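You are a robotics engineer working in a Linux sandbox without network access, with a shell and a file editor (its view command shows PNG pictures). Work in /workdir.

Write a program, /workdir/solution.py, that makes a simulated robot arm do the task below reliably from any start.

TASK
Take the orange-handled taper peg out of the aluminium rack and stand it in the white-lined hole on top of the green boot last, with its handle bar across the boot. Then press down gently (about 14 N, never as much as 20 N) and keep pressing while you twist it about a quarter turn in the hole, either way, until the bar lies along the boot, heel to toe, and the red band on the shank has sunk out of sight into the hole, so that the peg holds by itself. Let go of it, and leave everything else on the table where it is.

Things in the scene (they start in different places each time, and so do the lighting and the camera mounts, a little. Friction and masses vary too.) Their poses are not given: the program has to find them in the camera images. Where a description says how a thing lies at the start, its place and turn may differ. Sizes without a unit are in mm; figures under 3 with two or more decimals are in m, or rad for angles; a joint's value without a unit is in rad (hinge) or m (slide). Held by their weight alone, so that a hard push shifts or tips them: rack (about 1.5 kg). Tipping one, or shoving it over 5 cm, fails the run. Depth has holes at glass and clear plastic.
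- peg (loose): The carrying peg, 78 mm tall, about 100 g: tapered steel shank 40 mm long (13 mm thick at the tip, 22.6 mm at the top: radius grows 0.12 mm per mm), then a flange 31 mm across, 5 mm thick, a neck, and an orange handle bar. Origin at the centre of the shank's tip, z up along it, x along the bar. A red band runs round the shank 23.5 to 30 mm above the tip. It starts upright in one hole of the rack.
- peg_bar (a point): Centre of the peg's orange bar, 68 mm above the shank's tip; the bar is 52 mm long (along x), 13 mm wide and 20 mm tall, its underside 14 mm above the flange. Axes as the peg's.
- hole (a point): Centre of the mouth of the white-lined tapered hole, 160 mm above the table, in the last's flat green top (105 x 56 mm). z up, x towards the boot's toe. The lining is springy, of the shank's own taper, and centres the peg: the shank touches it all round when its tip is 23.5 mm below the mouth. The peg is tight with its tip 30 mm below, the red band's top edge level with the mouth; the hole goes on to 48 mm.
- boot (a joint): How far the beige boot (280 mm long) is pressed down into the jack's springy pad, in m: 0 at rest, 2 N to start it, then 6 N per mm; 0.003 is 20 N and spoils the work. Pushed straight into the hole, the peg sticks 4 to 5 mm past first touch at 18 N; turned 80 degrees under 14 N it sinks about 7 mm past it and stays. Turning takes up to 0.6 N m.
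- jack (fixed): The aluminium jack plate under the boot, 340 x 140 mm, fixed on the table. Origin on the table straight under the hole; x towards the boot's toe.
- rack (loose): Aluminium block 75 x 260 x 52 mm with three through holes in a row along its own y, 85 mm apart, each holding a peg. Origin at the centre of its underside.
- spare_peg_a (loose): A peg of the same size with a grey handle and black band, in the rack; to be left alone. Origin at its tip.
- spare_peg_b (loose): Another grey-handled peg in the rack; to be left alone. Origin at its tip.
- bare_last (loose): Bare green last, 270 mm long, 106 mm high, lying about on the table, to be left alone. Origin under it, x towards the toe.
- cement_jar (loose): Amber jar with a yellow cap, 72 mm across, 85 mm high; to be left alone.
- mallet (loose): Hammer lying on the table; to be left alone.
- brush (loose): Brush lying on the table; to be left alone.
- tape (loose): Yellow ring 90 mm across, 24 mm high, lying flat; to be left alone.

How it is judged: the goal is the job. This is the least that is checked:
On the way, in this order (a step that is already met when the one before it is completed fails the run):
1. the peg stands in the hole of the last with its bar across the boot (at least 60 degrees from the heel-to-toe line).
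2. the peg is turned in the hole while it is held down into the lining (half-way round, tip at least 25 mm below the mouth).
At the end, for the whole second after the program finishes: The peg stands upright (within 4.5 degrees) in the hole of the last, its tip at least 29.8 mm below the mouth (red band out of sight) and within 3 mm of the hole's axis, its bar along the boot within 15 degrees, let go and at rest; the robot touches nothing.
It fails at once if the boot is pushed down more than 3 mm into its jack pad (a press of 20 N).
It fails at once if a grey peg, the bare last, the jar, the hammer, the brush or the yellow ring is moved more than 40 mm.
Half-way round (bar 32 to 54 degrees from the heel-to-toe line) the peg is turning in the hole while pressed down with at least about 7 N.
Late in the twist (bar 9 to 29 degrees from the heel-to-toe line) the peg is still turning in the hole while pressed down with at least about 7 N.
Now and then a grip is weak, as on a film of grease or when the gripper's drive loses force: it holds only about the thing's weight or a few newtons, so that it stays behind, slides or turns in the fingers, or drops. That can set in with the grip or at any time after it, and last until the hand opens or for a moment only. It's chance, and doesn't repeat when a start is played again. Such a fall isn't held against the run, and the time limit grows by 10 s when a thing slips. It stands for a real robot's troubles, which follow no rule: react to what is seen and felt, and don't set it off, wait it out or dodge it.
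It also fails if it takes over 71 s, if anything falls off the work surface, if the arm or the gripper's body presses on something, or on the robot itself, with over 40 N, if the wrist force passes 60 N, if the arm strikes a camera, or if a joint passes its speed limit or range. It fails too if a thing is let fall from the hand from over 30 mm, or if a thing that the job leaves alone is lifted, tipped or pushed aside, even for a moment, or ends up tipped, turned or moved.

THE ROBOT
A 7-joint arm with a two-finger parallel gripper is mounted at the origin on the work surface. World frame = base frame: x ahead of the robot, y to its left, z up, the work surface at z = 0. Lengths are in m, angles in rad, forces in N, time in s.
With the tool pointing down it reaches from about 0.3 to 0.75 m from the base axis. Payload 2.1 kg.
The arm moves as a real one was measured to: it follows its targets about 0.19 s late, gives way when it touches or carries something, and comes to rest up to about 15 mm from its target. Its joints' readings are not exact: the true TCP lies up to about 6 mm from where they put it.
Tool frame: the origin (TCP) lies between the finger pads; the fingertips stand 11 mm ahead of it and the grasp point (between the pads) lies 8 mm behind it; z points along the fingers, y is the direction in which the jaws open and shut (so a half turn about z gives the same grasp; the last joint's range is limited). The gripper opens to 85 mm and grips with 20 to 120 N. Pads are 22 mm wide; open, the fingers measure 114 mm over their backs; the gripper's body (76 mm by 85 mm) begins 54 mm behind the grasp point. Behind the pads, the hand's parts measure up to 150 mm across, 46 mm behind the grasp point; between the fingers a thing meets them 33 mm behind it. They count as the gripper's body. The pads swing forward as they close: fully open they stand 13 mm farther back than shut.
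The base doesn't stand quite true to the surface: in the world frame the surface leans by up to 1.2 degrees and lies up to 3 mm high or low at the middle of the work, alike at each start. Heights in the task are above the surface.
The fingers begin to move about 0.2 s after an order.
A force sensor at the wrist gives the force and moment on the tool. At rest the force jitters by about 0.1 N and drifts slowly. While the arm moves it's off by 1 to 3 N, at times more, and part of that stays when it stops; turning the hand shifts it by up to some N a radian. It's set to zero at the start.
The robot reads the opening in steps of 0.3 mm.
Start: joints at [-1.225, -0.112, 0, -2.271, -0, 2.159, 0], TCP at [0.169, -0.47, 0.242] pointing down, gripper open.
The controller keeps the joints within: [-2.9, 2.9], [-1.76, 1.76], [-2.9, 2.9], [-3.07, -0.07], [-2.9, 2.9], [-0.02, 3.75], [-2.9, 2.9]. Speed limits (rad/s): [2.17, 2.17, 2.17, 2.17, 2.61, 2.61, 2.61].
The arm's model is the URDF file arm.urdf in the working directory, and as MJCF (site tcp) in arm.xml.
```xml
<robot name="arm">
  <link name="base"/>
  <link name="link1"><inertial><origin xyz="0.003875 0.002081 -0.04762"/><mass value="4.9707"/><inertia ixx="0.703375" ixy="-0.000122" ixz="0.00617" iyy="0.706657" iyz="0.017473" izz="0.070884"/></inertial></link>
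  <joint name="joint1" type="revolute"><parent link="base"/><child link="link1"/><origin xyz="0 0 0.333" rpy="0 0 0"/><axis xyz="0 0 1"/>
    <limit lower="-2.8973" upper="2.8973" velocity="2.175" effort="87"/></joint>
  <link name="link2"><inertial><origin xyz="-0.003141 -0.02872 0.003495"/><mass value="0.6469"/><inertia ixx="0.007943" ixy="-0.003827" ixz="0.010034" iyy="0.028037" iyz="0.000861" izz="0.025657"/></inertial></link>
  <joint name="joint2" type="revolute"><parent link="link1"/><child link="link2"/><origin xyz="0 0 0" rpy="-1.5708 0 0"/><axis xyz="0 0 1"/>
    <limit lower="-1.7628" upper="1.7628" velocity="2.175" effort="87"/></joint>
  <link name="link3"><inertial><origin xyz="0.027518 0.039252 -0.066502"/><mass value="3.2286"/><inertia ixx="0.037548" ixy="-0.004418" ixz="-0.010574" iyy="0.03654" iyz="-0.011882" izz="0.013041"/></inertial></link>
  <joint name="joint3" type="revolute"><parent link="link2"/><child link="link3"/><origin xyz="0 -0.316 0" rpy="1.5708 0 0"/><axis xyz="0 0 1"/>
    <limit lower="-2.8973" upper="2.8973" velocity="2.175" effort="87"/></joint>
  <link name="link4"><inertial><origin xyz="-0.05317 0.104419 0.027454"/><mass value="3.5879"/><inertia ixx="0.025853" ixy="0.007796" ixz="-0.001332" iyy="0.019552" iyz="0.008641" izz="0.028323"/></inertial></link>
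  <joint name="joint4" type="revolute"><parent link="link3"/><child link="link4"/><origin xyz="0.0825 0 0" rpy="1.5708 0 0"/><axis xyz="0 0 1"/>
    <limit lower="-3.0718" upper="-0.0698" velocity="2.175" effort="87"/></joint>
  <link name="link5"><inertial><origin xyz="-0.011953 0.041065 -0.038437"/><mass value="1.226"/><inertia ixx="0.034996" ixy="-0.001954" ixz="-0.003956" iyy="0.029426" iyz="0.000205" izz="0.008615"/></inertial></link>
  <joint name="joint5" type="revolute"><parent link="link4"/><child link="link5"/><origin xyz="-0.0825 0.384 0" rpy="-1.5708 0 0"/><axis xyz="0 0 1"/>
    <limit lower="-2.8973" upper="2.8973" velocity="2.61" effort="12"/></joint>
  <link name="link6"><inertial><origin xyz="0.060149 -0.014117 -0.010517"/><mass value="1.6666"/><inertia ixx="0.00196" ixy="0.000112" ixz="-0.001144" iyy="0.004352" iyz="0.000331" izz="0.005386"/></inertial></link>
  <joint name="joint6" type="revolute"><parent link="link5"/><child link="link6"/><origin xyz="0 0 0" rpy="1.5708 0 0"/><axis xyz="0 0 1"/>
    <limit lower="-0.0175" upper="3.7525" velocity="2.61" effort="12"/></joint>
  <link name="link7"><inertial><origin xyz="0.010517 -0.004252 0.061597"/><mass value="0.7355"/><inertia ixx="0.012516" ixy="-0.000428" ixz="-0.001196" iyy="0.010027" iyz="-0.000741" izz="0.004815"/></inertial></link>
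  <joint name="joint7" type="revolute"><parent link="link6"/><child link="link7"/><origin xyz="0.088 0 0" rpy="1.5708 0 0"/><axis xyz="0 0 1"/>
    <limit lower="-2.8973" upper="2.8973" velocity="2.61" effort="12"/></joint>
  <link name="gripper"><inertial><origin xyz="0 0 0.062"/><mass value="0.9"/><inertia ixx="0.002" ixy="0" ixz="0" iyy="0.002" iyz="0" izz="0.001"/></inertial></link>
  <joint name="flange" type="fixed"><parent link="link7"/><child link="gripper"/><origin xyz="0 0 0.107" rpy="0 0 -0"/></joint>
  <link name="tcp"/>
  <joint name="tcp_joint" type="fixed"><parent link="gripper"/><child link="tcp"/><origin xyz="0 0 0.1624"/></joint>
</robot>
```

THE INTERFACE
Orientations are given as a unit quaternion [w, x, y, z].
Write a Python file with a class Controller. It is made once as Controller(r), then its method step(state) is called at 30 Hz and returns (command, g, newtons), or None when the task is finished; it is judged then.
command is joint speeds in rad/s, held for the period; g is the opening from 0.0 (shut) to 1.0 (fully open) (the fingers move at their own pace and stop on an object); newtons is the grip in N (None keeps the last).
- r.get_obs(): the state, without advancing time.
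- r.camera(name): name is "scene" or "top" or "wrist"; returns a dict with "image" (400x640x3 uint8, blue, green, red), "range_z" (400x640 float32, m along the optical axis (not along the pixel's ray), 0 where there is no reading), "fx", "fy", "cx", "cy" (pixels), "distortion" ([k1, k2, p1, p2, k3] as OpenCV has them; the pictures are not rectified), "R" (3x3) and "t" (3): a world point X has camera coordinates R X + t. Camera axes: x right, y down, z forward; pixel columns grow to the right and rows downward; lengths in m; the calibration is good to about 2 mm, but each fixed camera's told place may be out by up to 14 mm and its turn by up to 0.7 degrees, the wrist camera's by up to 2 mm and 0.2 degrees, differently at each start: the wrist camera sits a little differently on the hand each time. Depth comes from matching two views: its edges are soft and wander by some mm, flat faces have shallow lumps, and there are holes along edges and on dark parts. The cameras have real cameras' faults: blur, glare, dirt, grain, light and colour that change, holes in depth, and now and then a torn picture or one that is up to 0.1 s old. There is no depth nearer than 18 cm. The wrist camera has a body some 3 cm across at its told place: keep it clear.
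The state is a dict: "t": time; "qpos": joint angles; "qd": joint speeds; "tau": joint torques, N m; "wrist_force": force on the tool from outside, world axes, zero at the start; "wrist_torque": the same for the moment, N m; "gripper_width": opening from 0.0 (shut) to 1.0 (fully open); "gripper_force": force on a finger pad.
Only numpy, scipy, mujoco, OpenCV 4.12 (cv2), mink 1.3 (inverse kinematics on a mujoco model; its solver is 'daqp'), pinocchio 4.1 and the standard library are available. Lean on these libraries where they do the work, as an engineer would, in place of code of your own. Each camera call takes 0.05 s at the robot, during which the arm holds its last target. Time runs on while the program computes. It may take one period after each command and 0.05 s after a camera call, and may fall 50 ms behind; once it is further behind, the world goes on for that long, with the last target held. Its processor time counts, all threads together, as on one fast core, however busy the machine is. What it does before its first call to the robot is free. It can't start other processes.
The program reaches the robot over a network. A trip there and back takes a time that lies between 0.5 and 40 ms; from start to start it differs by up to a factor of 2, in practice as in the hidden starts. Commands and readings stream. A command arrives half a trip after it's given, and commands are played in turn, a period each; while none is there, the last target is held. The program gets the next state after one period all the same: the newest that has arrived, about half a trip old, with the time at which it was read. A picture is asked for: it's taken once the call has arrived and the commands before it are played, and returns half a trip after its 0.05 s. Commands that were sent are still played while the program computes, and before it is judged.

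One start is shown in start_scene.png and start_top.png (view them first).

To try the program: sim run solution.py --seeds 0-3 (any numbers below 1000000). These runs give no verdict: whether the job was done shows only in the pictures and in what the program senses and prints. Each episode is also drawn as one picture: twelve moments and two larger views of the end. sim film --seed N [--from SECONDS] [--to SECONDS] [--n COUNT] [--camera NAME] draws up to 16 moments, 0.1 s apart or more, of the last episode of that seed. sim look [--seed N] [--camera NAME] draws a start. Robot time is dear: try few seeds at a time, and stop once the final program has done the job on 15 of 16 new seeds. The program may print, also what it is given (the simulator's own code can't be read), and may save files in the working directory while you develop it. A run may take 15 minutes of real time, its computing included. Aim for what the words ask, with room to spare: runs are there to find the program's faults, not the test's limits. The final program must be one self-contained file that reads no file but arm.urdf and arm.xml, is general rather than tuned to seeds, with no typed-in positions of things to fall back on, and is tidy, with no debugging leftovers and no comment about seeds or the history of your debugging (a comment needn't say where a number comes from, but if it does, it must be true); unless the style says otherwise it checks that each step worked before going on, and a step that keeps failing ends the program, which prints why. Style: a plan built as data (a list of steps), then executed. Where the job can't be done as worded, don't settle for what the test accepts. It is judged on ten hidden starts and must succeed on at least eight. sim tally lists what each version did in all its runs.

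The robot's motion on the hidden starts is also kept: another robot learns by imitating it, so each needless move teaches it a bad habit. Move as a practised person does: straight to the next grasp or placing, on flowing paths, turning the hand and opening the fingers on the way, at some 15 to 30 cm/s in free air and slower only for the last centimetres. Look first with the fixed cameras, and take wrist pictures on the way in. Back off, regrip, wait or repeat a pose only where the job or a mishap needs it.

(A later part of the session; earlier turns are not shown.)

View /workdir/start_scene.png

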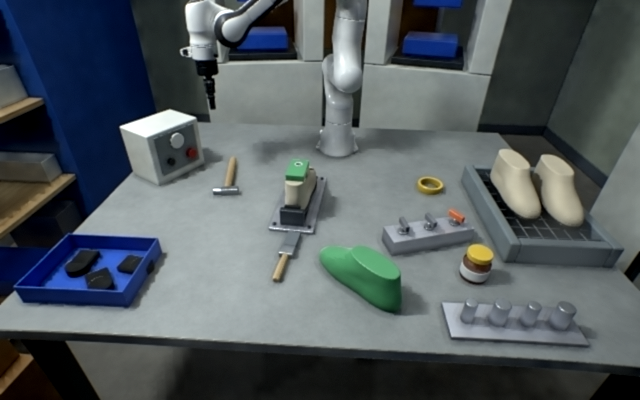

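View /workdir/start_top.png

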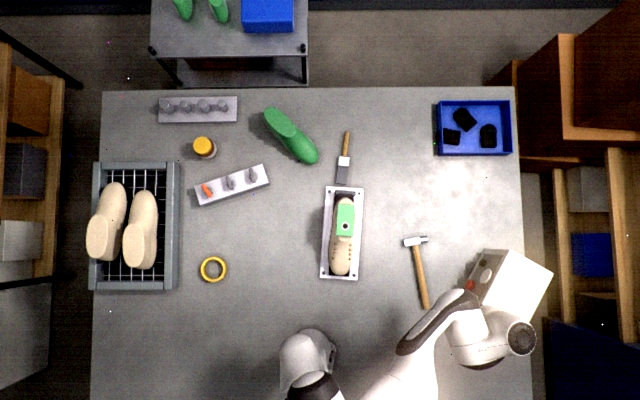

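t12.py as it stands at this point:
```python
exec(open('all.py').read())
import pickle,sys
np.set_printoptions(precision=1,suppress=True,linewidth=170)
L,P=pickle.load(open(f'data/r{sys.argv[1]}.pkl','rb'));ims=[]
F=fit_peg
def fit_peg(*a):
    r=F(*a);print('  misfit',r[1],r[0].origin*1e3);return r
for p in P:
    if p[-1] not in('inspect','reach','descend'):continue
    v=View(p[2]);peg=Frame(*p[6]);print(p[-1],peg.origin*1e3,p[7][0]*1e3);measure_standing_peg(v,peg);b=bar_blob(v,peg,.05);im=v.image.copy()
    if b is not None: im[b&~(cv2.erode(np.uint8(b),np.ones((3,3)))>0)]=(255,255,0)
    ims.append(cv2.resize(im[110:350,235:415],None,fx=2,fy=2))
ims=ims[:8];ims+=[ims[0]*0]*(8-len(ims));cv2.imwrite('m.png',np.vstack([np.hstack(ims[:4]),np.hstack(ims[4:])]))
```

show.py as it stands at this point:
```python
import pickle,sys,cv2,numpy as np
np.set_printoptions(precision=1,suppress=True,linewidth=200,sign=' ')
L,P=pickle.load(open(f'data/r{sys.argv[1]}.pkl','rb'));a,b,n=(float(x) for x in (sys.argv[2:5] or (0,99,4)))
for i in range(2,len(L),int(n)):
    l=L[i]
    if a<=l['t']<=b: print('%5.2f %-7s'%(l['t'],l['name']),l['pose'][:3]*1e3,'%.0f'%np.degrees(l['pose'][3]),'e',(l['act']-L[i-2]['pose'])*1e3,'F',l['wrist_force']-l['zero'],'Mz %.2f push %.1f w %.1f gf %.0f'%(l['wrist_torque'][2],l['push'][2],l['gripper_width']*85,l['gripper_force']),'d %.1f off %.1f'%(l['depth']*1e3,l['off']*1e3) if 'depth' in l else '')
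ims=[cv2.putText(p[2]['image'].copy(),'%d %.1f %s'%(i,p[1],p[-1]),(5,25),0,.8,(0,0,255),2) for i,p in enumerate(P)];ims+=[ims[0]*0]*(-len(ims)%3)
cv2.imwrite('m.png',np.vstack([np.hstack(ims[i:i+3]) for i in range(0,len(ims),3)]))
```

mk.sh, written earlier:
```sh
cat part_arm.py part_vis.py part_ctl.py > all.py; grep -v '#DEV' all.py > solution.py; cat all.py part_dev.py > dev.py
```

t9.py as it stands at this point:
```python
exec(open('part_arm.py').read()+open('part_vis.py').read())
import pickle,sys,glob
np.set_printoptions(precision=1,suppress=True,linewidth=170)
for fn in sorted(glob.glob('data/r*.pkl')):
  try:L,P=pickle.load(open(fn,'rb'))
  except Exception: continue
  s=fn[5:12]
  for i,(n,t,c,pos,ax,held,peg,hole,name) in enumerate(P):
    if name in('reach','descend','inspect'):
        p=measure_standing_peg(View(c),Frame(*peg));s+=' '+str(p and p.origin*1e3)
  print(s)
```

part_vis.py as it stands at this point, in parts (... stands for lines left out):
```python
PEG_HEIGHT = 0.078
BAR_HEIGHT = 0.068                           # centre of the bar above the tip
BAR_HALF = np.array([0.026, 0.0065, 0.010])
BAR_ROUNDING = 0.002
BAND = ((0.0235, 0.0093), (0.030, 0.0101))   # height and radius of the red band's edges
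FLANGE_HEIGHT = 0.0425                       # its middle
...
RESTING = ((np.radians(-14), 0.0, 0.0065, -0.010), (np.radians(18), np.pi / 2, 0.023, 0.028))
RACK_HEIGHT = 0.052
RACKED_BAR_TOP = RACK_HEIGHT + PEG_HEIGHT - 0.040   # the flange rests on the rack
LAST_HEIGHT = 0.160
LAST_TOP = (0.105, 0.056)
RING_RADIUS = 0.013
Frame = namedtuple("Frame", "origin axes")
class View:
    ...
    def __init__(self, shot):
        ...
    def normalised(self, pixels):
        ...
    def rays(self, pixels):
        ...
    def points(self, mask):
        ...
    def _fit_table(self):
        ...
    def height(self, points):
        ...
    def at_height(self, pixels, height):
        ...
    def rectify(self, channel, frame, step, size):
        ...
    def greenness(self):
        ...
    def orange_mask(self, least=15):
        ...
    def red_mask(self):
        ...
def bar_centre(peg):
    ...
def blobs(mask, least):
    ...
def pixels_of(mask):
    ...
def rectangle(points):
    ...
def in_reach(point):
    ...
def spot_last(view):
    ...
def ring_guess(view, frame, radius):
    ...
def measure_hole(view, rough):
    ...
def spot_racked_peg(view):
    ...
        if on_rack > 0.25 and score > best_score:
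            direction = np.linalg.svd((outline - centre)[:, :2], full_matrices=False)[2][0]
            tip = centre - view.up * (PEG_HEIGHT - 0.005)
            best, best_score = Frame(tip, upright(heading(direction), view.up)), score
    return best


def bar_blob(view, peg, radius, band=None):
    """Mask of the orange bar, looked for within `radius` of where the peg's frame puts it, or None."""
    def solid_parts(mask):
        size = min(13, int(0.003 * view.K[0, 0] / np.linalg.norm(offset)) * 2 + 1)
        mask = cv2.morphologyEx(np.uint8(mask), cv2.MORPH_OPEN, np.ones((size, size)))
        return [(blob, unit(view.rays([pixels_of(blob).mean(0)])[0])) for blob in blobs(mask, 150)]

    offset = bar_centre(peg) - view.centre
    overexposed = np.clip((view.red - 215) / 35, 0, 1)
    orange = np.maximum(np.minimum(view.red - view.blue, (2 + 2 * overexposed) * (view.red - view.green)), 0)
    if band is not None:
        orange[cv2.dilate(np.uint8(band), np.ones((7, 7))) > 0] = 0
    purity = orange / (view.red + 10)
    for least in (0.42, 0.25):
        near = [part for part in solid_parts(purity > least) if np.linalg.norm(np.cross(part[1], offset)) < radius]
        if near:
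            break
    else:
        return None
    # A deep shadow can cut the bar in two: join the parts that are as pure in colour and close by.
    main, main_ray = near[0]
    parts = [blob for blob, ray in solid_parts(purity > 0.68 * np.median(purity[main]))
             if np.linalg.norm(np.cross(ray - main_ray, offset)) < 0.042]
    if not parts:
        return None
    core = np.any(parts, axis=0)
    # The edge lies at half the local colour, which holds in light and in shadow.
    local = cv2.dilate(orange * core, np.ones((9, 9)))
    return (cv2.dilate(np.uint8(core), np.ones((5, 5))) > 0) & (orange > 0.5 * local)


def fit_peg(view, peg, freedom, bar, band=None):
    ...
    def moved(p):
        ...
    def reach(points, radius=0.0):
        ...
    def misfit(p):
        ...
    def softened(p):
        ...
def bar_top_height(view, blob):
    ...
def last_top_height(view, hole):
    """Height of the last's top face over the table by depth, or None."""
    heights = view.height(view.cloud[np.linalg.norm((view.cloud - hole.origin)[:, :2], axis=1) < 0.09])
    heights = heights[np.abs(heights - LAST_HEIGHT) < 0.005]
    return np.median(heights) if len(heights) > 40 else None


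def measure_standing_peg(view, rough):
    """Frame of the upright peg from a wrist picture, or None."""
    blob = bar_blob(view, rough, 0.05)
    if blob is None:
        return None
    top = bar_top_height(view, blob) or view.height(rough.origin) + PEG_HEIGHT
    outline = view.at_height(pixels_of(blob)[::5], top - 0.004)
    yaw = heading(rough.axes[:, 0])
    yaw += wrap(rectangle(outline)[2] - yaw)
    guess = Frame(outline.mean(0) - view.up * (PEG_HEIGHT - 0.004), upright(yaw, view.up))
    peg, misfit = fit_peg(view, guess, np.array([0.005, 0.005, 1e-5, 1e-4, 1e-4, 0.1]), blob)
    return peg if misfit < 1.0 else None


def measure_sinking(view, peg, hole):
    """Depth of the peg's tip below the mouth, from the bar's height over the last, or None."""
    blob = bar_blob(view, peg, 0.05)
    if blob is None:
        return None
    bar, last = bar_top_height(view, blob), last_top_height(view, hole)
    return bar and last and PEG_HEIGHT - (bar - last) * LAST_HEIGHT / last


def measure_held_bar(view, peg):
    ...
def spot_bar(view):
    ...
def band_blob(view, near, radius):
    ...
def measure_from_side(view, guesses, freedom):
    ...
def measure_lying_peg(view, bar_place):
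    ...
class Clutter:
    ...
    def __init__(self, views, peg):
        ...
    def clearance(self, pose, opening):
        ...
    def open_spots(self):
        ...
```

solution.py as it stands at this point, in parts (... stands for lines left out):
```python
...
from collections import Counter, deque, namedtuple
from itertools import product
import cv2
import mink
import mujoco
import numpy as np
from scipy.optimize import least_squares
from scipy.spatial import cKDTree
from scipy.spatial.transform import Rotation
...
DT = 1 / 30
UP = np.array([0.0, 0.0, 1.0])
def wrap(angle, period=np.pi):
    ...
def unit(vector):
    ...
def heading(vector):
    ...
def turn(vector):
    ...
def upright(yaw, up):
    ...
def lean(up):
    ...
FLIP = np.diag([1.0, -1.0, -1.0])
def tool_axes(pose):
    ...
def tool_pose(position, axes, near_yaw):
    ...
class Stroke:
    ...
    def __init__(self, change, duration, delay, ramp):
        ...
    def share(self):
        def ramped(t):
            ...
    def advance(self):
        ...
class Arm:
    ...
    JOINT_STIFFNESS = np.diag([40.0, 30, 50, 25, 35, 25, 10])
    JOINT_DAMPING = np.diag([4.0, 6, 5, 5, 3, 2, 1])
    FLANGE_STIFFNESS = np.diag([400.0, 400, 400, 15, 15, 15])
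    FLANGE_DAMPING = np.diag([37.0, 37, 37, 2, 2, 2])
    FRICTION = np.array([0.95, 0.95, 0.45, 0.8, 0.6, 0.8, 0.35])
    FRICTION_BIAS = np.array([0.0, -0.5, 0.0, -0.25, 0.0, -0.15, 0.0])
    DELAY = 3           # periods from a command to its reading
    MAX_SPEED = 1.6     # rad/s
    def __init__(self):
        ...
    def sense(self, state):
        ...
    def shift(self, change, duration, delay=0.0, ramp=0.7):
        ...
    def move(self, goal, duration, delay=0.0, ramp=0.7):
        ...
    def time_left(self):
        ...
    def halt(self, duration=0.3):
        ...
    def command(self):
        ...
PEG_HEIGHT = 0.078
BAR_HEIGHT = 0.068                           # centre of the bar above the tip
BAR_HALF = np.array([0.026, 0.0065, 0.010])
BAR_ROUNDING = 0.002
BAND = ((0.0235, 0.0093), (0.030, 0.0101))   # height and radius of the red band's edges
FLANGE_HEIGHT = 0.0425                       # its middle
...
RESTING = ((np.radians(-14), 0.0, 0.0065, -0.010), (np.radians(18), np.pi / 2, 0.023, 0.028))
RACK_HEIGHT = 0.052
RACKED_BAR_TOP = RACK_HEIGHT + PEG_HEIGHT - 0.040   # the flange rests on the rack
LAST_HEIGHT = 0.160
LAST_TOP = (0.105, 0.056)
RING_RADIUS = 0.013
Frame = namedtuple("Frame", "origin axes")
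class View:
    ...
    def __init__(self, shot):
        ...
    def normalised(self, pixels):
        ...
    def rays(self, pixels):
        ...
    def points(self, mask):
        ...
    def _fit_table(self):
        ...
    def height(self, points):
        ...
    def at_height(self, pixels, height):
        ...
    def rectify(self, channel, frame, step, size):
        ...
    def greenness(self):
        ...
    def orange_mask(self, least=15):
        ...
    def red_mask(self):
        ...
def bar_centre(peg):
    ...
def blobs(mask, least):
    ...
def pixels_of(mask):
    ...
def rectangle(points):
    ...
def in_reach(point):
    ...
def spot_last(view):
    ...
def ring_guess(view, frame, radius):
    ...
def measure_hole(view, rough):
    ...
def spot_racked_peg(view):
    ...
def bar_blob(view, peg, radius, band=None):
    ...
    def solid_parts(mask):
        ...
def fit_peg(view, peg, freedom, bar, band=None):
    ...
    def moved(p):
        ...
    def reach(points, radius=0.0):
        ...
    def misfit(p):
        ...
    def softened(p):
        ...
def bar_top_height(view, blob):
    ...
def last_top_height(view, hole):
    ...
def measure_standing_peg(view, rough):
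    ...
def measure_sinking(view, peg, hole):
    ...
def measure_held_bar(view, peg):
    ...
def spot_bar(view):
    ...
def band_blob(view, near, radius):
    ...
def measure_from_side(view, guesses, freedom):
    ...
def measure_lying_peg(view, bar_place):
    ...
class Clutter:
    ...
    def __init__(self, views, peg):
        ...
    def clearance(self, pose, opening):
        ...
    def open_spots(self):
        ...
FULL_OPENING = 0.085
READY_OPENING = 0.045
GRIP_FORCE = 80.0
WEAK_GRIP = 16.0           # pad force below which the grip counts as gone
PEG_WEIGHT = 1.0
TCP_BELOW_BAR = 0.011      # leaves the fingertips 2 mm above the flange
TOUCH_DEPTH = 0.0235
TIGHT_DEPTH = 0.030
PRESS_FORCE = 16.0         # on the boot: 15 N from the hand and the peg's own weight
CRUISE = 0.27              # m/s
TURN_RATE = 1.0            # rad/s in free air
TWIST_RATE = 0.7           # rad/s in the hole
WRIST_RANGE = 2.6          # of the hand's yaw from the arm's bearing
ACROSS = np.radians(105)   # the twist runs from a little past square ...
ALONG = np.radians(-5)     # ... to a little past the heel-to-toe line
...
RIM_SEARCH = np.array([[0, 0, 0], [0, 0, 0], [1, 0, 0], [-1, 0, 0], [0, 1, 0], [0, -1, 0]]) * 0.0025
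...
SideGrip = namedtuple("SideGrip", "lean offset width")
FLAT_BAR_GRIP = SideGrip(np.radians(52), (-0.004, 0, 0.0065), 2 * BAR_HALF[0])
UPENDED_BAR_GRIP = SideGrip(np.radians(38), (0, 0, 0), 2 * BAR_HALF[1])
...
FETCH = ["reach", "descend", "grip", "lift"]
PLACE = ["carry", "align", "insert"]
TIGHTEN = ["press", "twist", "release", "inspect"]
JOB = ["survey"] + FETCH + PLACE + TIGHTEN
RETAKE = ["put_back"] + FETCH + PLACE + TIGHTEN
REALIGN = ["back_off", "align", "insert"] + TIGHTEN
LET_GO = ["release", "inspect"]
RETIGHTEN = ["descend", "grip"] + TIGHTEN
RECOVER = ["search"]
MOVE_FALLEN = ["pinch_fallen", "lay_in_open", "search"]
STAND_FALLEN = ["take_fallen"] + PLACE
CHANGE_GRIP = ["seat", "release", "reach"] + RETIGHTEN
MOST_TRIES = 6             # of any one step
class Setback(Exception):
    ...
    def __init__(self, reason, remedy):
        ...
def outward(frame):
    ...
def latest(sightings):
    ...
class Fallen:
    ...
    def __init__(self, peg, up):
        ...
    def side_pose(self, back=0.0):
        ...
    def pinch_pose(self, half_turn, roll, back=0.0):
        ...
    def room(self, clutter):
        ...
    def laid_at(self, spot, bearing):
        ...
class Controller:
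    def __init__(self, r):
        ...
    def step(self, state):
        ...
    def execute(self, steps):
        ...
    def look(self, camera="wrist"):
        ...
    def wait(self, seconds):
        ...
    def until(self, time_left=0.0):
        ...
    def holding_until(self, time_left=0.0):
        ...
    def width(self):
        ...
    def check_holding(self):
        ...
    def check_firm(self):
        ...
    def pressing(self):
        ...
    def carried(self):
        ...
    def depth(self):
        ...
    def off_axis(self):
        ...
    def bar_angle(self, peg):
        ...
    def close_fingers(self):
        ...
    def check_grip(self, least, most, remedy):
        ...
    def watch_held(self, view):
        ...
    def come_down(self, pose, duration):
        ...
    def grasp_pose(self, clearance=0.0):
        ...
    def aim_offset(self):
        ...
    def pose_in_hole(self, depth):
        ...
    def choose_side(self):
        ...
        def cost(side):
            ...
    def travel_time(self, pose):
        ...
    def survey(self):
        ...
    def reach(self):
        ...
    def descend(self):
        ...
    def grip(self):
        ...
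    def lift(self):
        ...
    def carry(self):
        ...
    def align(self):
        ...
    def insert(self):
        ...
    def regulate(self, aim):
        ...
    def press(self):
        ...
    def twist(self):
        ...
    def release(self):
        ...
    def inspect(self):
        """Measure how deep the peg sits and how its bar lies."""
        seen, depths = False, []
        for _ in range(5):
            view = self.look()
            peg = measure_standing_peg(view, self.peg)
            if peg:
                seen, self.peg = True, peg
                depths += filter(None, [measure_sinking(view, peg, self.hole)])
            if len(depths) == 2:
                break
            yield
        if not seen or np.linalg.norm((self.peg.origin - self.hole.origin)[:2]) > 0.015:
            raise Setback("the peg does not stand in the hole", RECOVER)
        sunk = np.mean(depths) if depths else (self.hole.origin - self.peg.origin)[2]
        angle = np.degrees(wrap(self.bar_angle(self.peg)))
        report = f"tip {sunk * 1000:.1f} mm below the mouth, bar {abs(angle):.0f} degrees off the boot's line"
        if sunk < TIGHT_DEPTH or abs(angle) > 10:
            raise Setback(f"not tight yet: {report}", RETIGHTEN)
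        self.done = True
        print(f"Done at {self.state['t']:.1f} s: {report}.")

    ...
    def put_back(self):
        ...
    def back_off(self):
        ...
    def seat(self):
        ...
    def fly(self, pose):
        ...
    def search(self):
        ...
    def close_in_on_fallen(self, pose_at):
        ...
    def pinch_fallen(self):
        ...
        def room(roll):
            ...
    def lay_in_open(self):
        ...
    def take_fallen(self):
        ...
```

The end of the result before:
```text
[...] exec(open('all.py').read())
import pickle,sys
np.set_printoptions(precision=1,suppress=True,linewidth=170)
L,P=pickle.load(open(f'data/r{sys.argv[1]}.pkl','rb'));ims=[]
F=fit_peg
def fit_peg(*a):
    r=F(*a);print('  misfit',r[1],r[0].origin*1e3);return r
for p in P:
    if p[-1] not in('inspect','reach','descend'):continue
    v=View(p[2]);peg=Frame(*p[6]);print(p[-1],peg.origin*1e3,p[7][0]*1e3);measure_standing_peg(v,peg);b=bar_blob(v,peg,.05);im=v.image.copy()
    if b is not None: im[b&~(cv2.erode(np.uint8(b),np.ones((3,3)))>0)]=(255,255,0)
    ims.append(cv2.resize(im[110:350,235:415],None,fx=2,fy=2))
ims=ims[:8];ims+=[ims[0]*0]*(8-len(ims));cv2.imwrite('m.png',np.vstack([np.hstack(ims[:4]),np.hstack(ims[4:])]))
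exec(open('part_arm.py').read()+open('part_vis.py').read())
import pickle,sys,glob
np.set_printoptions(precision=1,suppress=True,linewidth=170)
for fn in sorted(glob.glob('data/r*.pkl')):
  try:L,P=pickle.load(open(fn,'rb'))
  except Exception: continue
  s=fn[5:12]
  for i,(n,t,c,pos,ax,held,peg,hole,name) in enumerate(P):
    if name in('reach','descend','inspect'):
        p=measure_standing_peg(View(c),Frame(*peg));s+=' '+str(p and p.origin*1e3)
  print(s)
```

```bash
cd /workdir && python t9.py > t9_old.txt 2>&1; cp part_vis.py part_vis.bak; python - <<'E'
s=open('part_vis.py').read()
s=s.replace('''def bar_blob(view, peg, radius, band=None):
    """Mask of the orange bar, looked for within `radius` of where the peg's frame puts it, or None."""
''','''def bar_blob(view, peg, radius, band=None, share=0.68):
    """Mask of the orange bar, looked for within `radius` of where the peg's frame puts it, or None.

    Colour counts as the bar's down to `share` of its usual purity.
    """
''')
s=s.replace("purity > 0.68 * np.median","purity > share * np.median")
old=s[s.index('def measure_standing_peg'):s.index('def measure_sinking')]
new='''def measure_standing_peg(view, rough):
    """Frame of the upright peg from a wrist picture, or None."""
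    for share in (0.68, 0.45):   # the second takes in what glare has bleached
        blob = bar_blob(view, rough, 0.05, share=share)
        if blob is None:
            continue
        top = bar_top_height(view, blob) or view.height(rough.origin) + PEG_HEIGHT
        outline = view.at_height(pixels_of(blob)[::5], top - 0.004)
        yaw = heading(rough.axes[:, 0])
        yaw += wrap(rectangle(outline)[2] - yaw)
        guess = Frame(outline.mean(0) - view.up * (PEG_HEIGHT - 0.004), upright(yaw, view.up))
        peg, misfit = fit_peg(view, guess, np.array([0.005, 0.005, 1e-5, 1e-4, 1e-4, 0.1]), blob)
        if misfit < 1.0:
            return peg
    return None


'''
s=s.replace(old,new)
open('part_vis.py','w').write(s)
E
sh mk.sh; python t12.py 635288; python t9.py > t9_new.txt 2>&1; diff t9_old.txt t9_new.txt; grep -c None t9_new.txt; wc -l t9_new.txt
```

```text
reach [581.9 185.4  27.8] [545.6 -58.3 172.1]
  misfit 0.24010470130087933 [577.7 172.8  19.3]
descend [577.7 172.8  19.3] [545.6 -58.3 172.1]
  misfit 0.2242061306599654 [576.7 174.5  19.4]
descend [576.7 174.5  19.3] [545.6 -58.3 172.1]
  misfit 0.285231744854137 [576.4 175.2  19.3]
inspect [534.6 -69.2 133.8] [535.2 -71.  164.6]
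  misfit inf [535.8 -72.  133.9]
  misfit 0.2870041391194737 [534.  -71.6 133.9]
inspect [534.6 -69.2 133.8] [535.2 -71.  164.6]
  misfit inf [536.2 -71.8 133.7]
  misfit 0.23297697168274736 [534.1 -71.5 133.7]
inspect [534.6 -69.2 133.8] [535.2 -71.  164.6]
  misfit inf [538.5 -72.1 133.8]
  misfit 0.2413710254899355 [534.3 -71.6 133.8]
inspect [534.6 -69.2 133.8] [535.2 -71.  164.6]
  misfit inf [537.7 -71.9 133.8]
  misfit 0.21597280476650108 [534.3 -71.6 133.7]
inspect [534.6 -69.2 133.8] [535.2 -71.  164.6]
  misfit inf [538.7 -72.  133.8]
  misfit 0.21572268515286377 [534.1 -71.5 133.8]
reach [531.3 -72.5 133.5] [535.2 -71.  164.6]
  misfit 0.2586620034730905 [535.1 -71.5 133.9]
descend [535.1 -71.5 133.9] [535.2 -71.  164.6]
  misfit inf [539.5 -71.8 133.9]
  misfit inf [535.7 -71.4 133.8]
descend [535.1 -71.5 133.9] [535.2 -71.  164.6]
  misfit inf [550.7 -70.6 133.9]
  misfit inf [547.6 -70.4 133.9]
inspect [535.1 -69.9 132.8] [535.2 -71.  164.6]
  misfit 0.3367835755858131 [534.7 -71.3 132.7]
inspect [534.7 -71.3 132.7] [535.2 -71.  164.6]
  misfit inf [544.2 -71.8 132.6]
  misfit 0.3070370358997246 [534.4 -71.4 132.6]
inspect [534.7 -71.3 132.7] [535.2 -71.  164.6]
  misfit 0.4000168430623064 [535.  -71.4 132.6]
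9c9
< r635288 [577.7 172.8  19.3] [576.7 174.5  19.4] [576.4 175.2  19.3] None None None None None [535.1 -71.5 133.9] None None [534.7 -71.3 132.7] None [535.  -71.4 132.6]
---
> r635288 [577.7 172.8  19.3] [576.7 174.5  19.4] [576.4 175.2  19.3] [534.  -71.6 133.9] [534.1 -71.5 133.7] [534.3 -71.6 133.8] [534.3 -71.6 133.7] [534.1 -71.5 133.8] [535.1 -71.5 133.9] None None [534.7 -71.3 132.7] [534.4 -71.4 132.6] [535.  -71.4 132.6]
1
13 t9_new.txt
```

```bash
cd /workdir && python - <<'E'
s=open('part_ctl.py').read()
old=s[s.index("            peg = measure_standing_peg(view, self.peg)\n            if peg:\n                seen"):s.index("            if len(depths) == 2")]
new='''            peg = measure_standing_peg(view, self.peg)
            self.peg = peg or self.peg
            sunk = measure_sinking(view, self.peg, self.hole)
            if sunk and 0.015 < sunk < 0.04:
                depths.append(sunk)
            seen = seen or bool(peg or depths)
'''
s=s.replace(old,new)
open('part_ctl.py','w').write(s)
E
sh mk.sh; sed -n '/def inspect/,/Done at/p' solution.py; sim run solution.py --seeds 200-203
```

```text
    def inspect(self):
        """Measure how deep the peg sits and how its bar lies."""
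        seen, depths = False, []
        for _ in range(5):
            view = self.look()
            peg = measure_standing_peg(view, self.peg)
            self.peg = peg or self.peg
            sunk = measure_sinking(view, self.peg, self.hole)
            if sunk and 0.015 < sunk < 0.04:
                depths.append(sunk)
            seen = seen or bool(peg or depths)
            if len(depths) == 2:
                break
            yield
        if not seen or np.linalg.norm((self.peg.origin - self.hole.origin)[:2]) > 0.015:
            raise Setback("the peg does not stand in the hole", RECOVER)
        sunk = np.mean(depths) if depths else (self.hole.origin - self.peg.origin)[2]
        angle = np.degrees(wrap(self.bar_angle(self.peg)))
        report = f"tip {sunk * 1000:.1f} mm below the mouth, bar {abs(angle):.0f} degrees off the boot's line"
        if sunk < TIGHT_DEPTH or abs(angle) > 10:
            raise Setback(f"not tight yet: {report}", RETIGHTEN)
        self.done = True
        print(f"Done at {self.state['t']:.1f} s: {report}.")
seed 200: ran (22.77 s)
  peaks (forces smoothed over 0.04 s; joint_speed as a share of its limit): {'wrist_N': 15.22, 'joint_speed': 0.34}
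  printed:
    5.6 s, lift: the grip has given way.
    Done at 21.4 s: tip 30.7 mm below the mouth, bar 5 degrees off the boot's line.
seed 201: ran (17.97 s)
  peaks (forces smoothed over 0.04 s; joint_speed as a share of its limit): {'wrist_N': 15.83, 'joint_speed': 0.52}
  printed:
    Done at 16.6 s: tip 30.7 mm below the mouth, bar 5 degrees off the boot's line.
seed 202: ran (19.12 s)
  peaks (forces smoothed over 0.04 s; joint_speed as a share of its limit): {'wrist_N': 15.5, 'joint_speed': 0.51}
  printed:
    Done at 17.8 s: tip 30.7 mm below the mouth, bar 5 degrees off the boot's line.
seed 203: ran (18.28 s)
  peaks (forces smoothed over 0.04 s; joint_speed as a share of its limit): {'wrist_N': 15.49, 'joint_speed': 0.36}
  printed:
    Done at 16.9 s: tip 30.6 mm below the mouth, bar 4 degrees off the boot's line.
seed 200 drawn, picture: /workdir/pics/film_43_200.png
seed 201 drawn, picture: /workdir/pics/film_43_201.png
seed 202 drawn, picture: /workdir/pics/film_43_202.png
seed 203 drawn, picture: /workdir/pics/film_43_203.png
4 run
```

View /workdir/pics/film_43_200.png

```bash
cd /workdir && sim run solution.py --seeds 204-207
```

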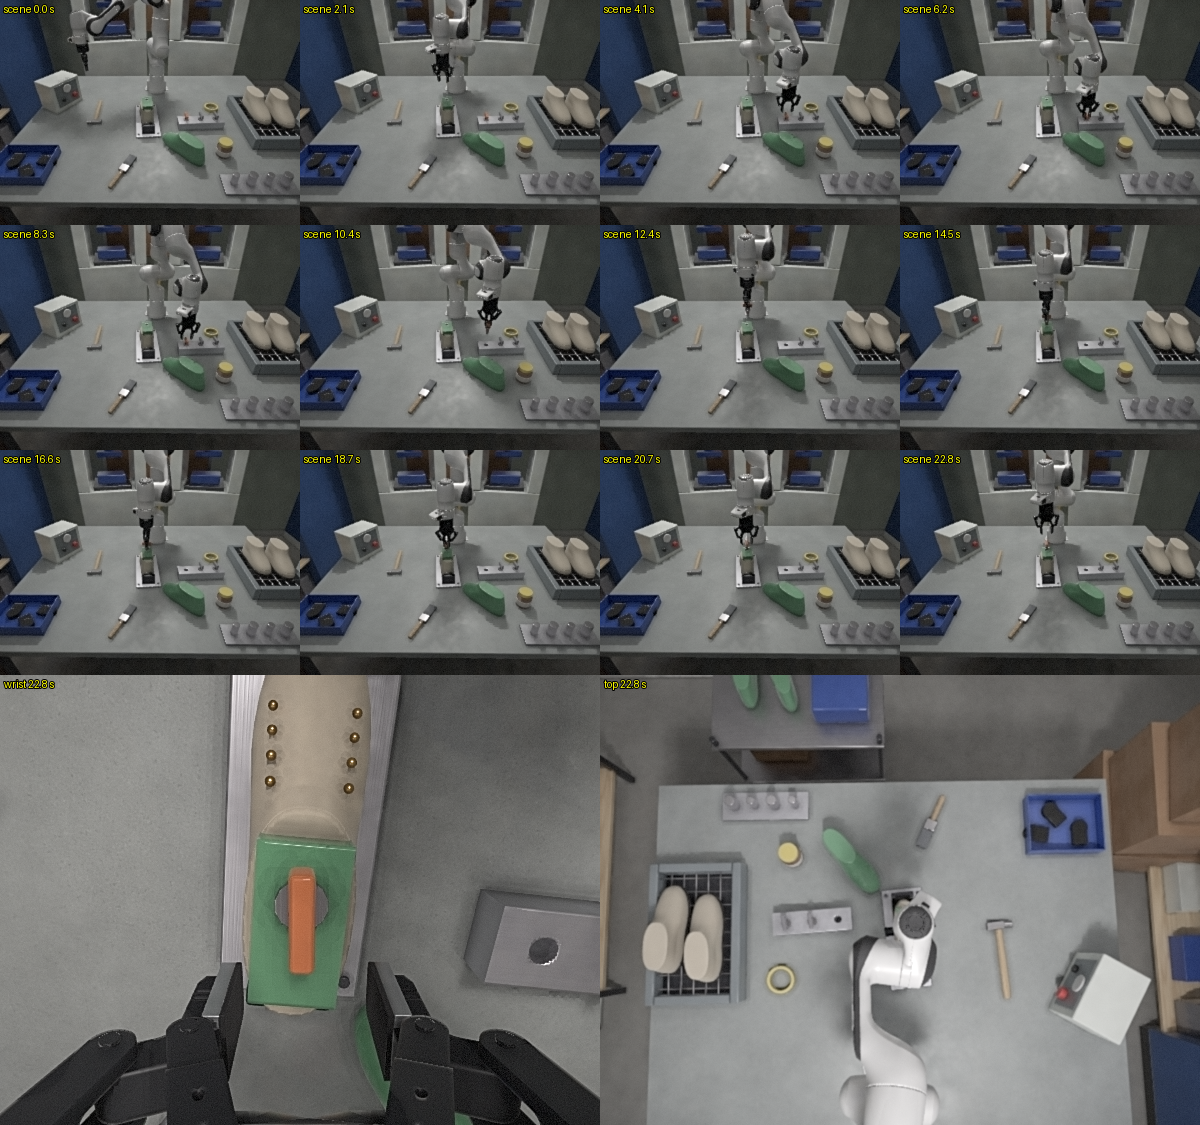

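```text
seed 204: ran (19.65 s)
  peaks (forces smoothed over 0.04 s; joint_speed as a share of its limit): {'wrist_N': 15.05, 'joint_speed': 0.36}
  printed:
    Done at 18.3 s: tip 30.7 mm below the mouth, bar 5 degrees off the boot's line.
seed 205: ran (18.98 s)
  peaks (forces smoothed over 0.04 s; joint_speed as a share of its limit): {'wrist_N': 15.16, 'joint_speed': 0.32}
  printed:
    Done at 17.6 s: tip 30.6 mm below the mouth, bar 5 degrees off the boot's line.
seed 206: ran (27.46 s)
  peaks (forces smoothed over 0.04 s; joint_speed as a share of its limit): {'wrist_N': 15.61, 'joint_speed': 0.37}
  printed:
    11.4 s, press: the grip has given way.
    12.9 s, inspect: not tight yet: tip 24.6 mm below the mouth, bar 75 degrees off the boot's line.
    15.6 s, press: the grip has given way.
    17.6 s, inspect: not tight yet: tip 26.2 mm below the mouth, bar 75 degrees off the boot's line.
    Done at 26.1 s: tip 30.4 mm below the mouth, bar 5 degrees off the boot's line.
seed 207: ran (19.01 s)
  peaks (forces smoothed over 0.04 s; joint_speed as a share of its limit): {'wrist_N': 15.32, 'joint_speed': 0.31}
  printed:
    Done at 17.7 s: tip 30.7 mm below the mouth, bar 5 degrees off the boot's line.
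seed 204 drawn, picture: /workdir/pics/film_47_204.png
seed 205 drawn, picture: /workdir/pics/film_47_205.png
seed 206 drawn, picture: /workdir/pics/film_47_206.png
seed 207 drawn, picture: /workdir/pics/film_47_207.png
4 run
```

```bash
cd /workdir && sim film --seed 206 --from 10.4 --to 16.4 --n 16 --camera wrist; sim run dev.py --seeds 206
```

```text
picture: /workdir/pics/part_2_206.png
seed 206: ran (19.31 s)
  peaks (forces smoothed over 0.04 s; joint_speed as a share of its limit): {'wrist_N': 15.51, 'joint_speed': 0.37}
  printed:
    peg [477.  263.3  21.1]
    peg [476.8 263.7  21. ]
    held 0.3 0.4
    held 0.3 0.1
    hole [ 608.9 -265.   164.2]
    held 0.0 -0.1
    hole [ 609.1 -264.6  164.2]
    held 0.0 -0.1
    hole [ 609.1 -264.2  164.2]
    held 0.3 0.0
    held 0.3 0.0
    Done at 18.0 s: tip 30.3 mm below the mouth, bar 5 degrees off the boot's line.
    log 552867
seed 206 drawn, picture: /workdir/pics/film_48_206.png
1 run
```

View /workdir/pics/part_2_206.png

```bash
cd /workdir && cat part_dev.py; python show.py 552867 10.2 16.5 4 | head -80; sed -n '/    def descend/,/    def carry/p' solution.py
```

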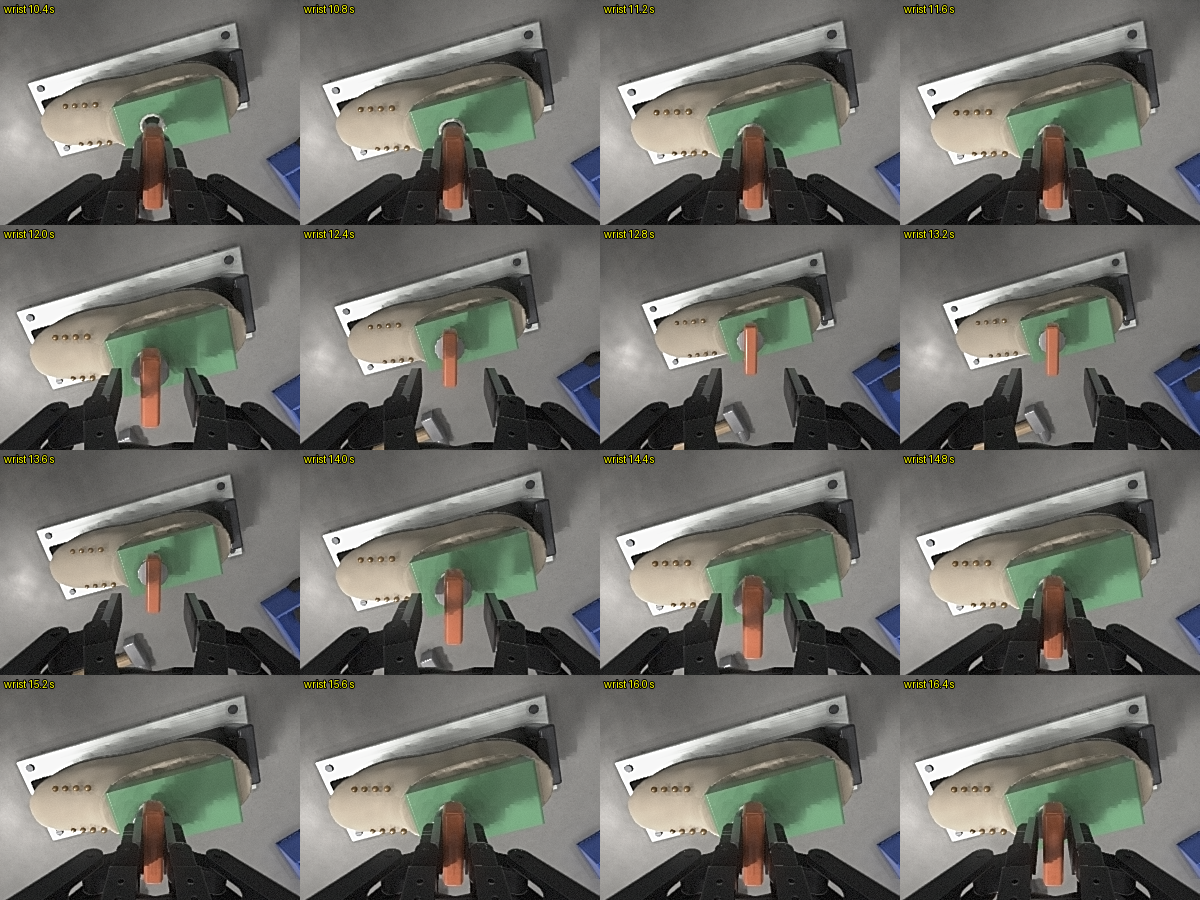

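```text


import pickle as _p, os as _o
_Base=Controller
class _R:
    def __init__(s,r,c): s.r=r;s.c=c
    def camera(s,n):
        x=s.r.camera(n);s.c.pics.append((n,s.c.state['t'],x,s.c.arm.position.copy(),s.c.arm.axes.copy(),s.c.held,s.c.peg,s.c.hole,s.c.routine.gi_frame.f_locals.get('name')));return x
class Controller(_Base):
    def __init__(s,r):
        s.pics=[];s.log=[];super().__init__(_R(r,s))
    def save(s):
        key='%06d'%(int(s.pics[0][2]['image'].sum())%1000000);print('log',key)
        pl=lambda x:tuple(x) if isinstance(x,Frame) else x
        _p.dump((s.log,[tuple(pl(y) for y in x) for x in (s.pics if len(s.pics)<28 else s.pics[:1]+s.pics[-27:])]),open(f'data/r{key}.pkl','wb'))
    def step(s,st):
        try: o=super().step(st)
        except Exception:
            import traceback;print(traceback.format_exc());o=None
        if o is None: s.save();return None
        a=s.arm;d=dict(st,name=s.routine.gi_frame.f_locals.get('name'),pose=a.pose.copy(),act=tool_pose(a.position,a.axes,a.pose[3]),cmd=o[0],g=o[1],push=a.push.copy(),zero=s.zero.copy())
        if s.held is not None: d.update(depth=s.depth(),off=s.off_axis())
        s.log.append(d);return o
10.26 insert  [ 608.8 -264.   228.3] -126 e [ 0.1 -0.1  2.  -1.2  0.4  0.7] F [-0.5 -0.   0.3] Mz 0.01 push 0.0 w 11.8 gf 78 d -10.0 off 0.1
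10.39 insert  [ 608.8 -264.   224. ] -126 e [-0.4  0.2  3.  -1.1  0.  -0.2] F [-0.4  0.4  0.8] Mz -0.01 push 0.0 w 11.8 gf 78 d -6.8 off 0.4
10.53 insert  [ 608.7 -264.   219.6] -126 e [-0.8  0.4  2.9 -1.1 -0.1 -0.5] F [-0.6 -0.2 -0.5] Mz 0.02 push 0.0 w 11.8 gf 78 d -2.3 off 0.9
10.66 insert  [ 608.7 -264.1  215.2] -126 e [-0.7  0.4  2.2 -1.   0.  -0.3] F [-0.7 -0.9 -0.4] Mz -0.00 push 0.0 w 11.8 gf 78 d 2.8 off 0.8
10.79 insert  [ 608.7 -264.1  210.8] -126 e [-0.2  0.3  1.6 -0.9  0.1 -0.1] F [-0.4 -0.9 -0.3] Mz 0.01 push 0.0 w 11.8 gf 78 d 7.7 off 0.4
10.93 insert  [ 608.7 -264.1  206.5] -126 e [ 0.2  0.1  1.2 -0.9  0.2 -0.1] F [ 0.2 -0.8  0.5] Mz 0.01 push 0.0 w 11.8 gf 78 d 12.5 off 0.2
11.06 insert  [ 608.7 -264.1  202.7] -126 e [ 0.2  0.2  0.8 -0.8  0.3 -0. ] F [-0.9  0.   0.2] Mz 0.02 push 0.0 w 11.8 gf 78 d 17.1 off 0.3
11.19 insert  [ 608.7 -264.2  200.5] -126 e [ 0.   0.3  0.2 -0.7  0.3  0.1] F [-0.6 -0.   0.5] Mz 0.02 push 0.0 w 11.8 gf 78 d 20.8 off 0.3
11.32 insert  [ 608.7 -264.2  199.9] -126 e [ 0.   0.6  0.3 -0.4  0.5  0.1] F [-0.3 -0.1 -0.3] Mz 0.00 push 0.0 w 11.8 gf 78 d 22.0 off 0.6
11.51 press   [ 608.7 -264.2  199.8] -126 e [ 0.   0.6  0.5 -0.4  0.5  0.1] F [-0.1 -0.1  0.1] Mz 0.01 push -1.4 w 11.8 gf 78 d 22.0 off 0.6
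11.64 press   [ 608.7 -264.2  199.2] -126 e [-0.1  0.6  0.3 -0.4  0.7  0.7] F [-0.   0.3  0.6] Mz 0.00 push -3.2 w 11.8 gf 78 d 22.5 off 0.7
11.78 press   [ 608.7 -264.2  197.9] -126 e [ 0.2  0.7 -1.1 -0.1  0.9  0.8] F [ 0.5 -0.1  3. ] Mz 0.01 push -5.1 w 11.8 gf 78 d 24.8 off 0.8
11.91 press   [ 608.7 -264.2  196.2] -126 e [ 0.1  0.8 -0.6 -0.1  1.1  1.2] F [-0.2  0.4  5.9] Mz 0.00 push -6.8 w 11.8 gf 79 d 25.9 off 0.8
12.04 press   [ 608.6 -264.2  194.6] -126 e [ 0.1  0.8  0.4 -0.1  0.9  0.7] F [ 0.1  0.2  7.1] Mz 0.00 push -8.4 w 11.8 gf 79 d 26.6 off 0.9
12.18 press   [ 608.6 -264.2  193.7] -126 e [ 0.   0.9  1.  -0.   0.7  0.1] F [ 0.1  0.4  9.5] Mz 0.01 push -10.0 w 11.8 gf 79 d 27.3 off 0.9
12.31 press   [ 608.6 -264.2  193.4] -126 e [-0.   0.9  1.1 -0.1  0.6 -0.2] F [-0.   0.5 10.9] Mz 0.01 push -11.7 w 11.8 gf 79 d 27.8 off 0.9
12.44 press   [ 608.6 -264.2  193.4] -126 e [-0.1  0.9  0.8 -0.   0.6 -0.1] F [  0.4   0.6  12. ] Mz 0.01 push -13.7 w 11.8 gf 80 d 28.2 off 0.9
12.57 press   [ 608.6 -264.2  193.4] -126 e [-0.1  0.9  0.2 -0.   0.8  0.4] F [  0.4   0.1  13.7] Mz 0.00 push -14.5 w 11.8 gf 80 d 28.8 off 1.0
12.71 twist   [ 608.6 -264.2  193.4] -126 e [-0.1  0.9 -0.1 -0.   0.9  0.6] F [  0.2   0.4  14.4] Mz -0.02 push -15.0 w 11.8 gf 80 d 29.1 off 1.0
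12.84 twist   [ 608.6 -264.2  193.3] -125 e [-0.1  0.9 -0.2 -5.1  0.9  0.7] F [  0.1   0.3  14.7] Mz -0.02 push -15.5 w 11.8 gf 80 d 29.2 off 1.0
12.97 twist   [ 608.6 -264.2  193.2] -122 e [ -0.1   0.9  -0.4 -19.6   1.    0.9] F [-0.1  1.4 15.3] Mz -0.06 push -15.9 w 11.8 gf 80 d 29.5 off 1.0
13.11 twist   [ 608.6 -264.2  193.1] -117 e [ -0.1   0.9  -0.7 -32.3   1.1   1. ] F [  1.    0.8  15.5] Mz -0.08 push -16.1 w 11.8 gf 80 d 29.9 off 1.1
13.24 twist   [ 608.6 -264.2  192.9] -112 e [ -0.    0.9  -0.8 -34.2   1.    0.9] F [ 0.5 -0.7 15.9] Mz -0.14 push -16.3 w 11.8 gf 80 d 30.2 off 1.1
13.38 twist   [ 608.6 -264.2  192.7] -107 e [  0.    0.9  -0.9 -29.    1.    0.7] F [-0.2  0.4 16.4] Mz -0.11 push -16.3 w 11.8 gf 80 d 30.5 off 1.1
13.51 twist   [ 608.6 -264.2  192.5] -101 e [  0.1   0.9  -1.  -25.4   0.9   0.6] F [  1.2   0.9  15.9] Mz -0.10 push -16.2 w 11.8 gf 80 d 30.8 off 1.2
13.64 twist   [ 608.6 -264.2  192.3] -96 e [  0.1   0.9  -1.  -24.    0.9   0.5] F [  0.2   0.4  14.9] Mz -0.14 push -16.3 w 11.8 gf 80 d 31.0 off 1.2
13.78 twist   [ 608.6 -264.2  192.1] -91 e [  0.1   0.9  -1.1 -23.3   0.9   0.4] F [-0.4  0.7 14.9] Mz -0.13 push -16.7 w 11.8 gf 80 d 31.2 off 1.2
13.91 twist   [ 608.6 -264.2  191.9] -85 e [  0.2   0.9  -1.2 -23.    0.8   0.2] F [-0.4 -0.  16.9] Mz -0.17 push -16.8 w 11.8 gf 80 d 31.5 off 1.3
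14.04 twist   [ 608.6 -264.2  191.7] -80 e [  0.3   0.9  -1.2 -23.2   0.7   0. ] F [ 0.4 -0.2 15.5] Mz -0.18 push -16.7 w 11.8 gf 80 d 31.7 off 1.3
14.18 twist   [ 608.6 -264.2  191.6] -75 e [  0.3   0.9  -1.2 -23.3   0.7  -0. ] F [  0.5   0.   15.4] Mz -0.16 push -17.0 w 11.8 gf 80 d 31.9 off 1.3
14.31 twist   [ 608.6 -264.2  191.4] -69 e [  0.3   0.9  -1.2 -24.1   0.7  -0.2] F [-0.2  0.3 15.3] Mz -0.21 push -17.1 w 11.8 gf 80 d 32.1 off 1.3
14.44 twist   [ 608.6 -264.2  191.2] -64 e [  0.4   0.9  -1.1 -24.7   0.6  -0.4] F [ 0.2 -0.  16.9] Mz -0.17 push -17.2 w 11.8 gf 80 d 32.2 off 1.4
14.57 twist   [ 608.6 -264.2  191. ] -59 e [  0.5   0.9  -1.1 -24.3   0.6  -0.6] F [-0.  -0.6 17. ] Mz -0.19 push -17.1 w 11.8 gf 80 d 32.4 off 1.4
14.71 twist   [ 608.6 -264.2  190.8] -53 e [  0.5   1.   -1.  -23.8   0.6  -0.6] F [-0.  -0.7 15.7] Mz -0.20 push -17.0 w 11.8 gf 80 d 32.5 off 1.5
14.84 twist   [ 608.6 -264.2  190.6] -48 e [  0.5   1.   -1.  -23.8   0.5  -0.8] F [ 0.9 -0.4 16.5] Mz -0.22 push -17.0 w 11.8 gf 80 d 32.6 off 1.5
14.97 twist   [ 608.6 -264.2  190.4] -42 e [  0.6   1.   -0.9 -23.6   0.5  -1. ] F [ 0.8 -0.2 15.7] Mz -0.20 push -16.8 w 11.8 gf 80 d 32.8 off 1.5
15.11 twist   [ 608.6 -264.2  190.2] -37 e [  0.6   1.1  -0.8 -23.8   0.5  -1.1] F [ 0.  -0.5 16.1] Mz -0.27 push -16.9 w 11.8 gf 80 d 32.9 off 1.6
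15.24 twist   [ 608.6 -264.2  190. ] -32 e [  0.6   1.1  -0.8 -23.9   0.4  -1.3] F [ 0.2 -0.1 15.5] Mz -0.21 push -16.9 w 11.8 gf 80 d 33.0 off 1.6
15.38 twist   [ 608.6 -264.2  189.8] -26 e [  0.7   1.2  -0.7 -24.1   0.4  -1.4] F [  0.3   0.8  16.3] Mz -0.28 push -16.9 w 11.8 gf 80 d 33.1 off 1.6
15.51 twist   [ 608.6 -264.2  189.7] -21 e [  0.6   1.2  -0.7 -25.    0.5  -1.3] F [-0.7  0.  17.2] Mz -0.23 push -16.8 w 11.8 gf 80 d 33.3 off 1.6
15.64 twist   [ 608.6 -264.2  189.5] -18 e [  0.7   1.3  -0.5 -15.5   0.4  -1.6] F [-0.1 -0.5 16. ] Mz -0.21 push -16.8 w 11.8 gf 80 d 33.3 off 1.7
15.78 twist   [ 608.6 -264.2  189.5] -16 e [ 0.8  1.3 -0.5  1.3  0.4 -1.6] F [-0.5  0.2 16.1] Mz -0.24 push -16.9 w 11.8 gf 80 d 33.4 off 1.7
15.91 twist   [ 608.6 -264.2  189.5] -16 e [ 0.7  1.3 -0.5 10.   0.4 -1.6] F [-0.3 -0.2 16.2] Mz -0.18 push -16.8 w 11.8 gf 80 d 33.4 off 1.7
16.04 release [ 608.6 -264.2  189.5] -16 e [ 0.7  1.3 -0.5  9.8  0.4 -1.6] F [-0.2 -0.6 16.2] Mz -0.14 push -16.3 w 11.8 gf 80 d 33.4 off 1.7
16.18 release [ 608.6 -264.2  189.9] -16 e [ 0.7  1.3 -0.7  8.8  0.4 -1.7] F [-0.1 -0.5 16.2] Mz -0.14 push -12.6 w 11.8 gf 80 d 33.4 off 1.6
16.31 release [ 608.6 -264.2  190.7] -16 e [ 0.9  1.2 -0.6  6.9  0.  -2.6] F [-1.6 -0.1 12.1] Mz -0.09 push -6.9 w 11.8 gf 80 d 32.7 off 1.6
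16.44 release [ 608.6 -264.2  191.4] -16 e [ 1.   1.2 -0.2  5.4 -0.4 -3.6] F [-1.2  0.3  6.7] Mz -0.10 push -2.0 w 11.8 gf 79 d 31.5 off 1.5
    def descend(self):
        """Come down round the bar, correcting from wrist pictures."""
        arm = self.arm
        lead = min(arm.time_left(), 0.3)
        arm.move(np.r_[self.grasp_pose()[:2], arm.goal[2], self.grasp_pose()[3:]], 0.7)
        arm.move(self.grasp_pose(), 1.4, delay=lead)
        sightings = [self.peg]
        for time_left in (1.1, 0.65):
            yield from self.until(time_left)
            peg = measure_standing_peg(self.look(), self.peg)
            if peg:
                sightings.append(peg)
                self.peg = latest(sightings)
                arm.move(self.grasp_pose(), 0.5)
        yield from self.until(0.1)
        for _ in range(round(1.0 / DT)):
            if np.linalg.norm(arm.position - arm.goal[:3]) < 0.004:
                break
            yield

    def grip(self):
        """Close on the bar and see how it sits in the fingers."""
        view = yield from self.close_fingers()
        # The pads centre the bar and square it up; only its pitch is kept.
        self.held = Frame(self.held.origin * [1, 0, 1], FLIP @ turn([0, self.held.axes[0, 2], 0]))
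        self.sideways = False
        self.check_grip(0.0095, 0.0155, LET_GO if self.in_hole else RETAKE)
        self.watch_held(view)

    def lift(self):
        """Draw the peg out of the rack, making sure that it comes along."""
        arm = self.arm
        if self.peg_to_hole is not None:
            # The fixed camera errs alike at both places, so the peg's correction serves the hole too.
            self.hole, self.peg_to_hole = Frame(self.peg.origin + self.peg_to_hole, self.hole.axes), None
        self.choose_side()
        arm.yielding = False
        start = arm.position[2]
        arm.shift([0, 0, self.pose_in_hole(-0.055)[2] - arm.goal[2]], 1.6, ramp=0.8)
        while arm.position[2] < start + 0.010 and arm.time_left() > 0:
            yield
            if self.state["gripper_force"] < WEAK_GRIP:
                raise Setback("the grip has given way", RETAKE)
        if self.watch_held(self.look()):
            raise Setback("the peg slips in the fingers", RETAKE)

    def carry(self):
```

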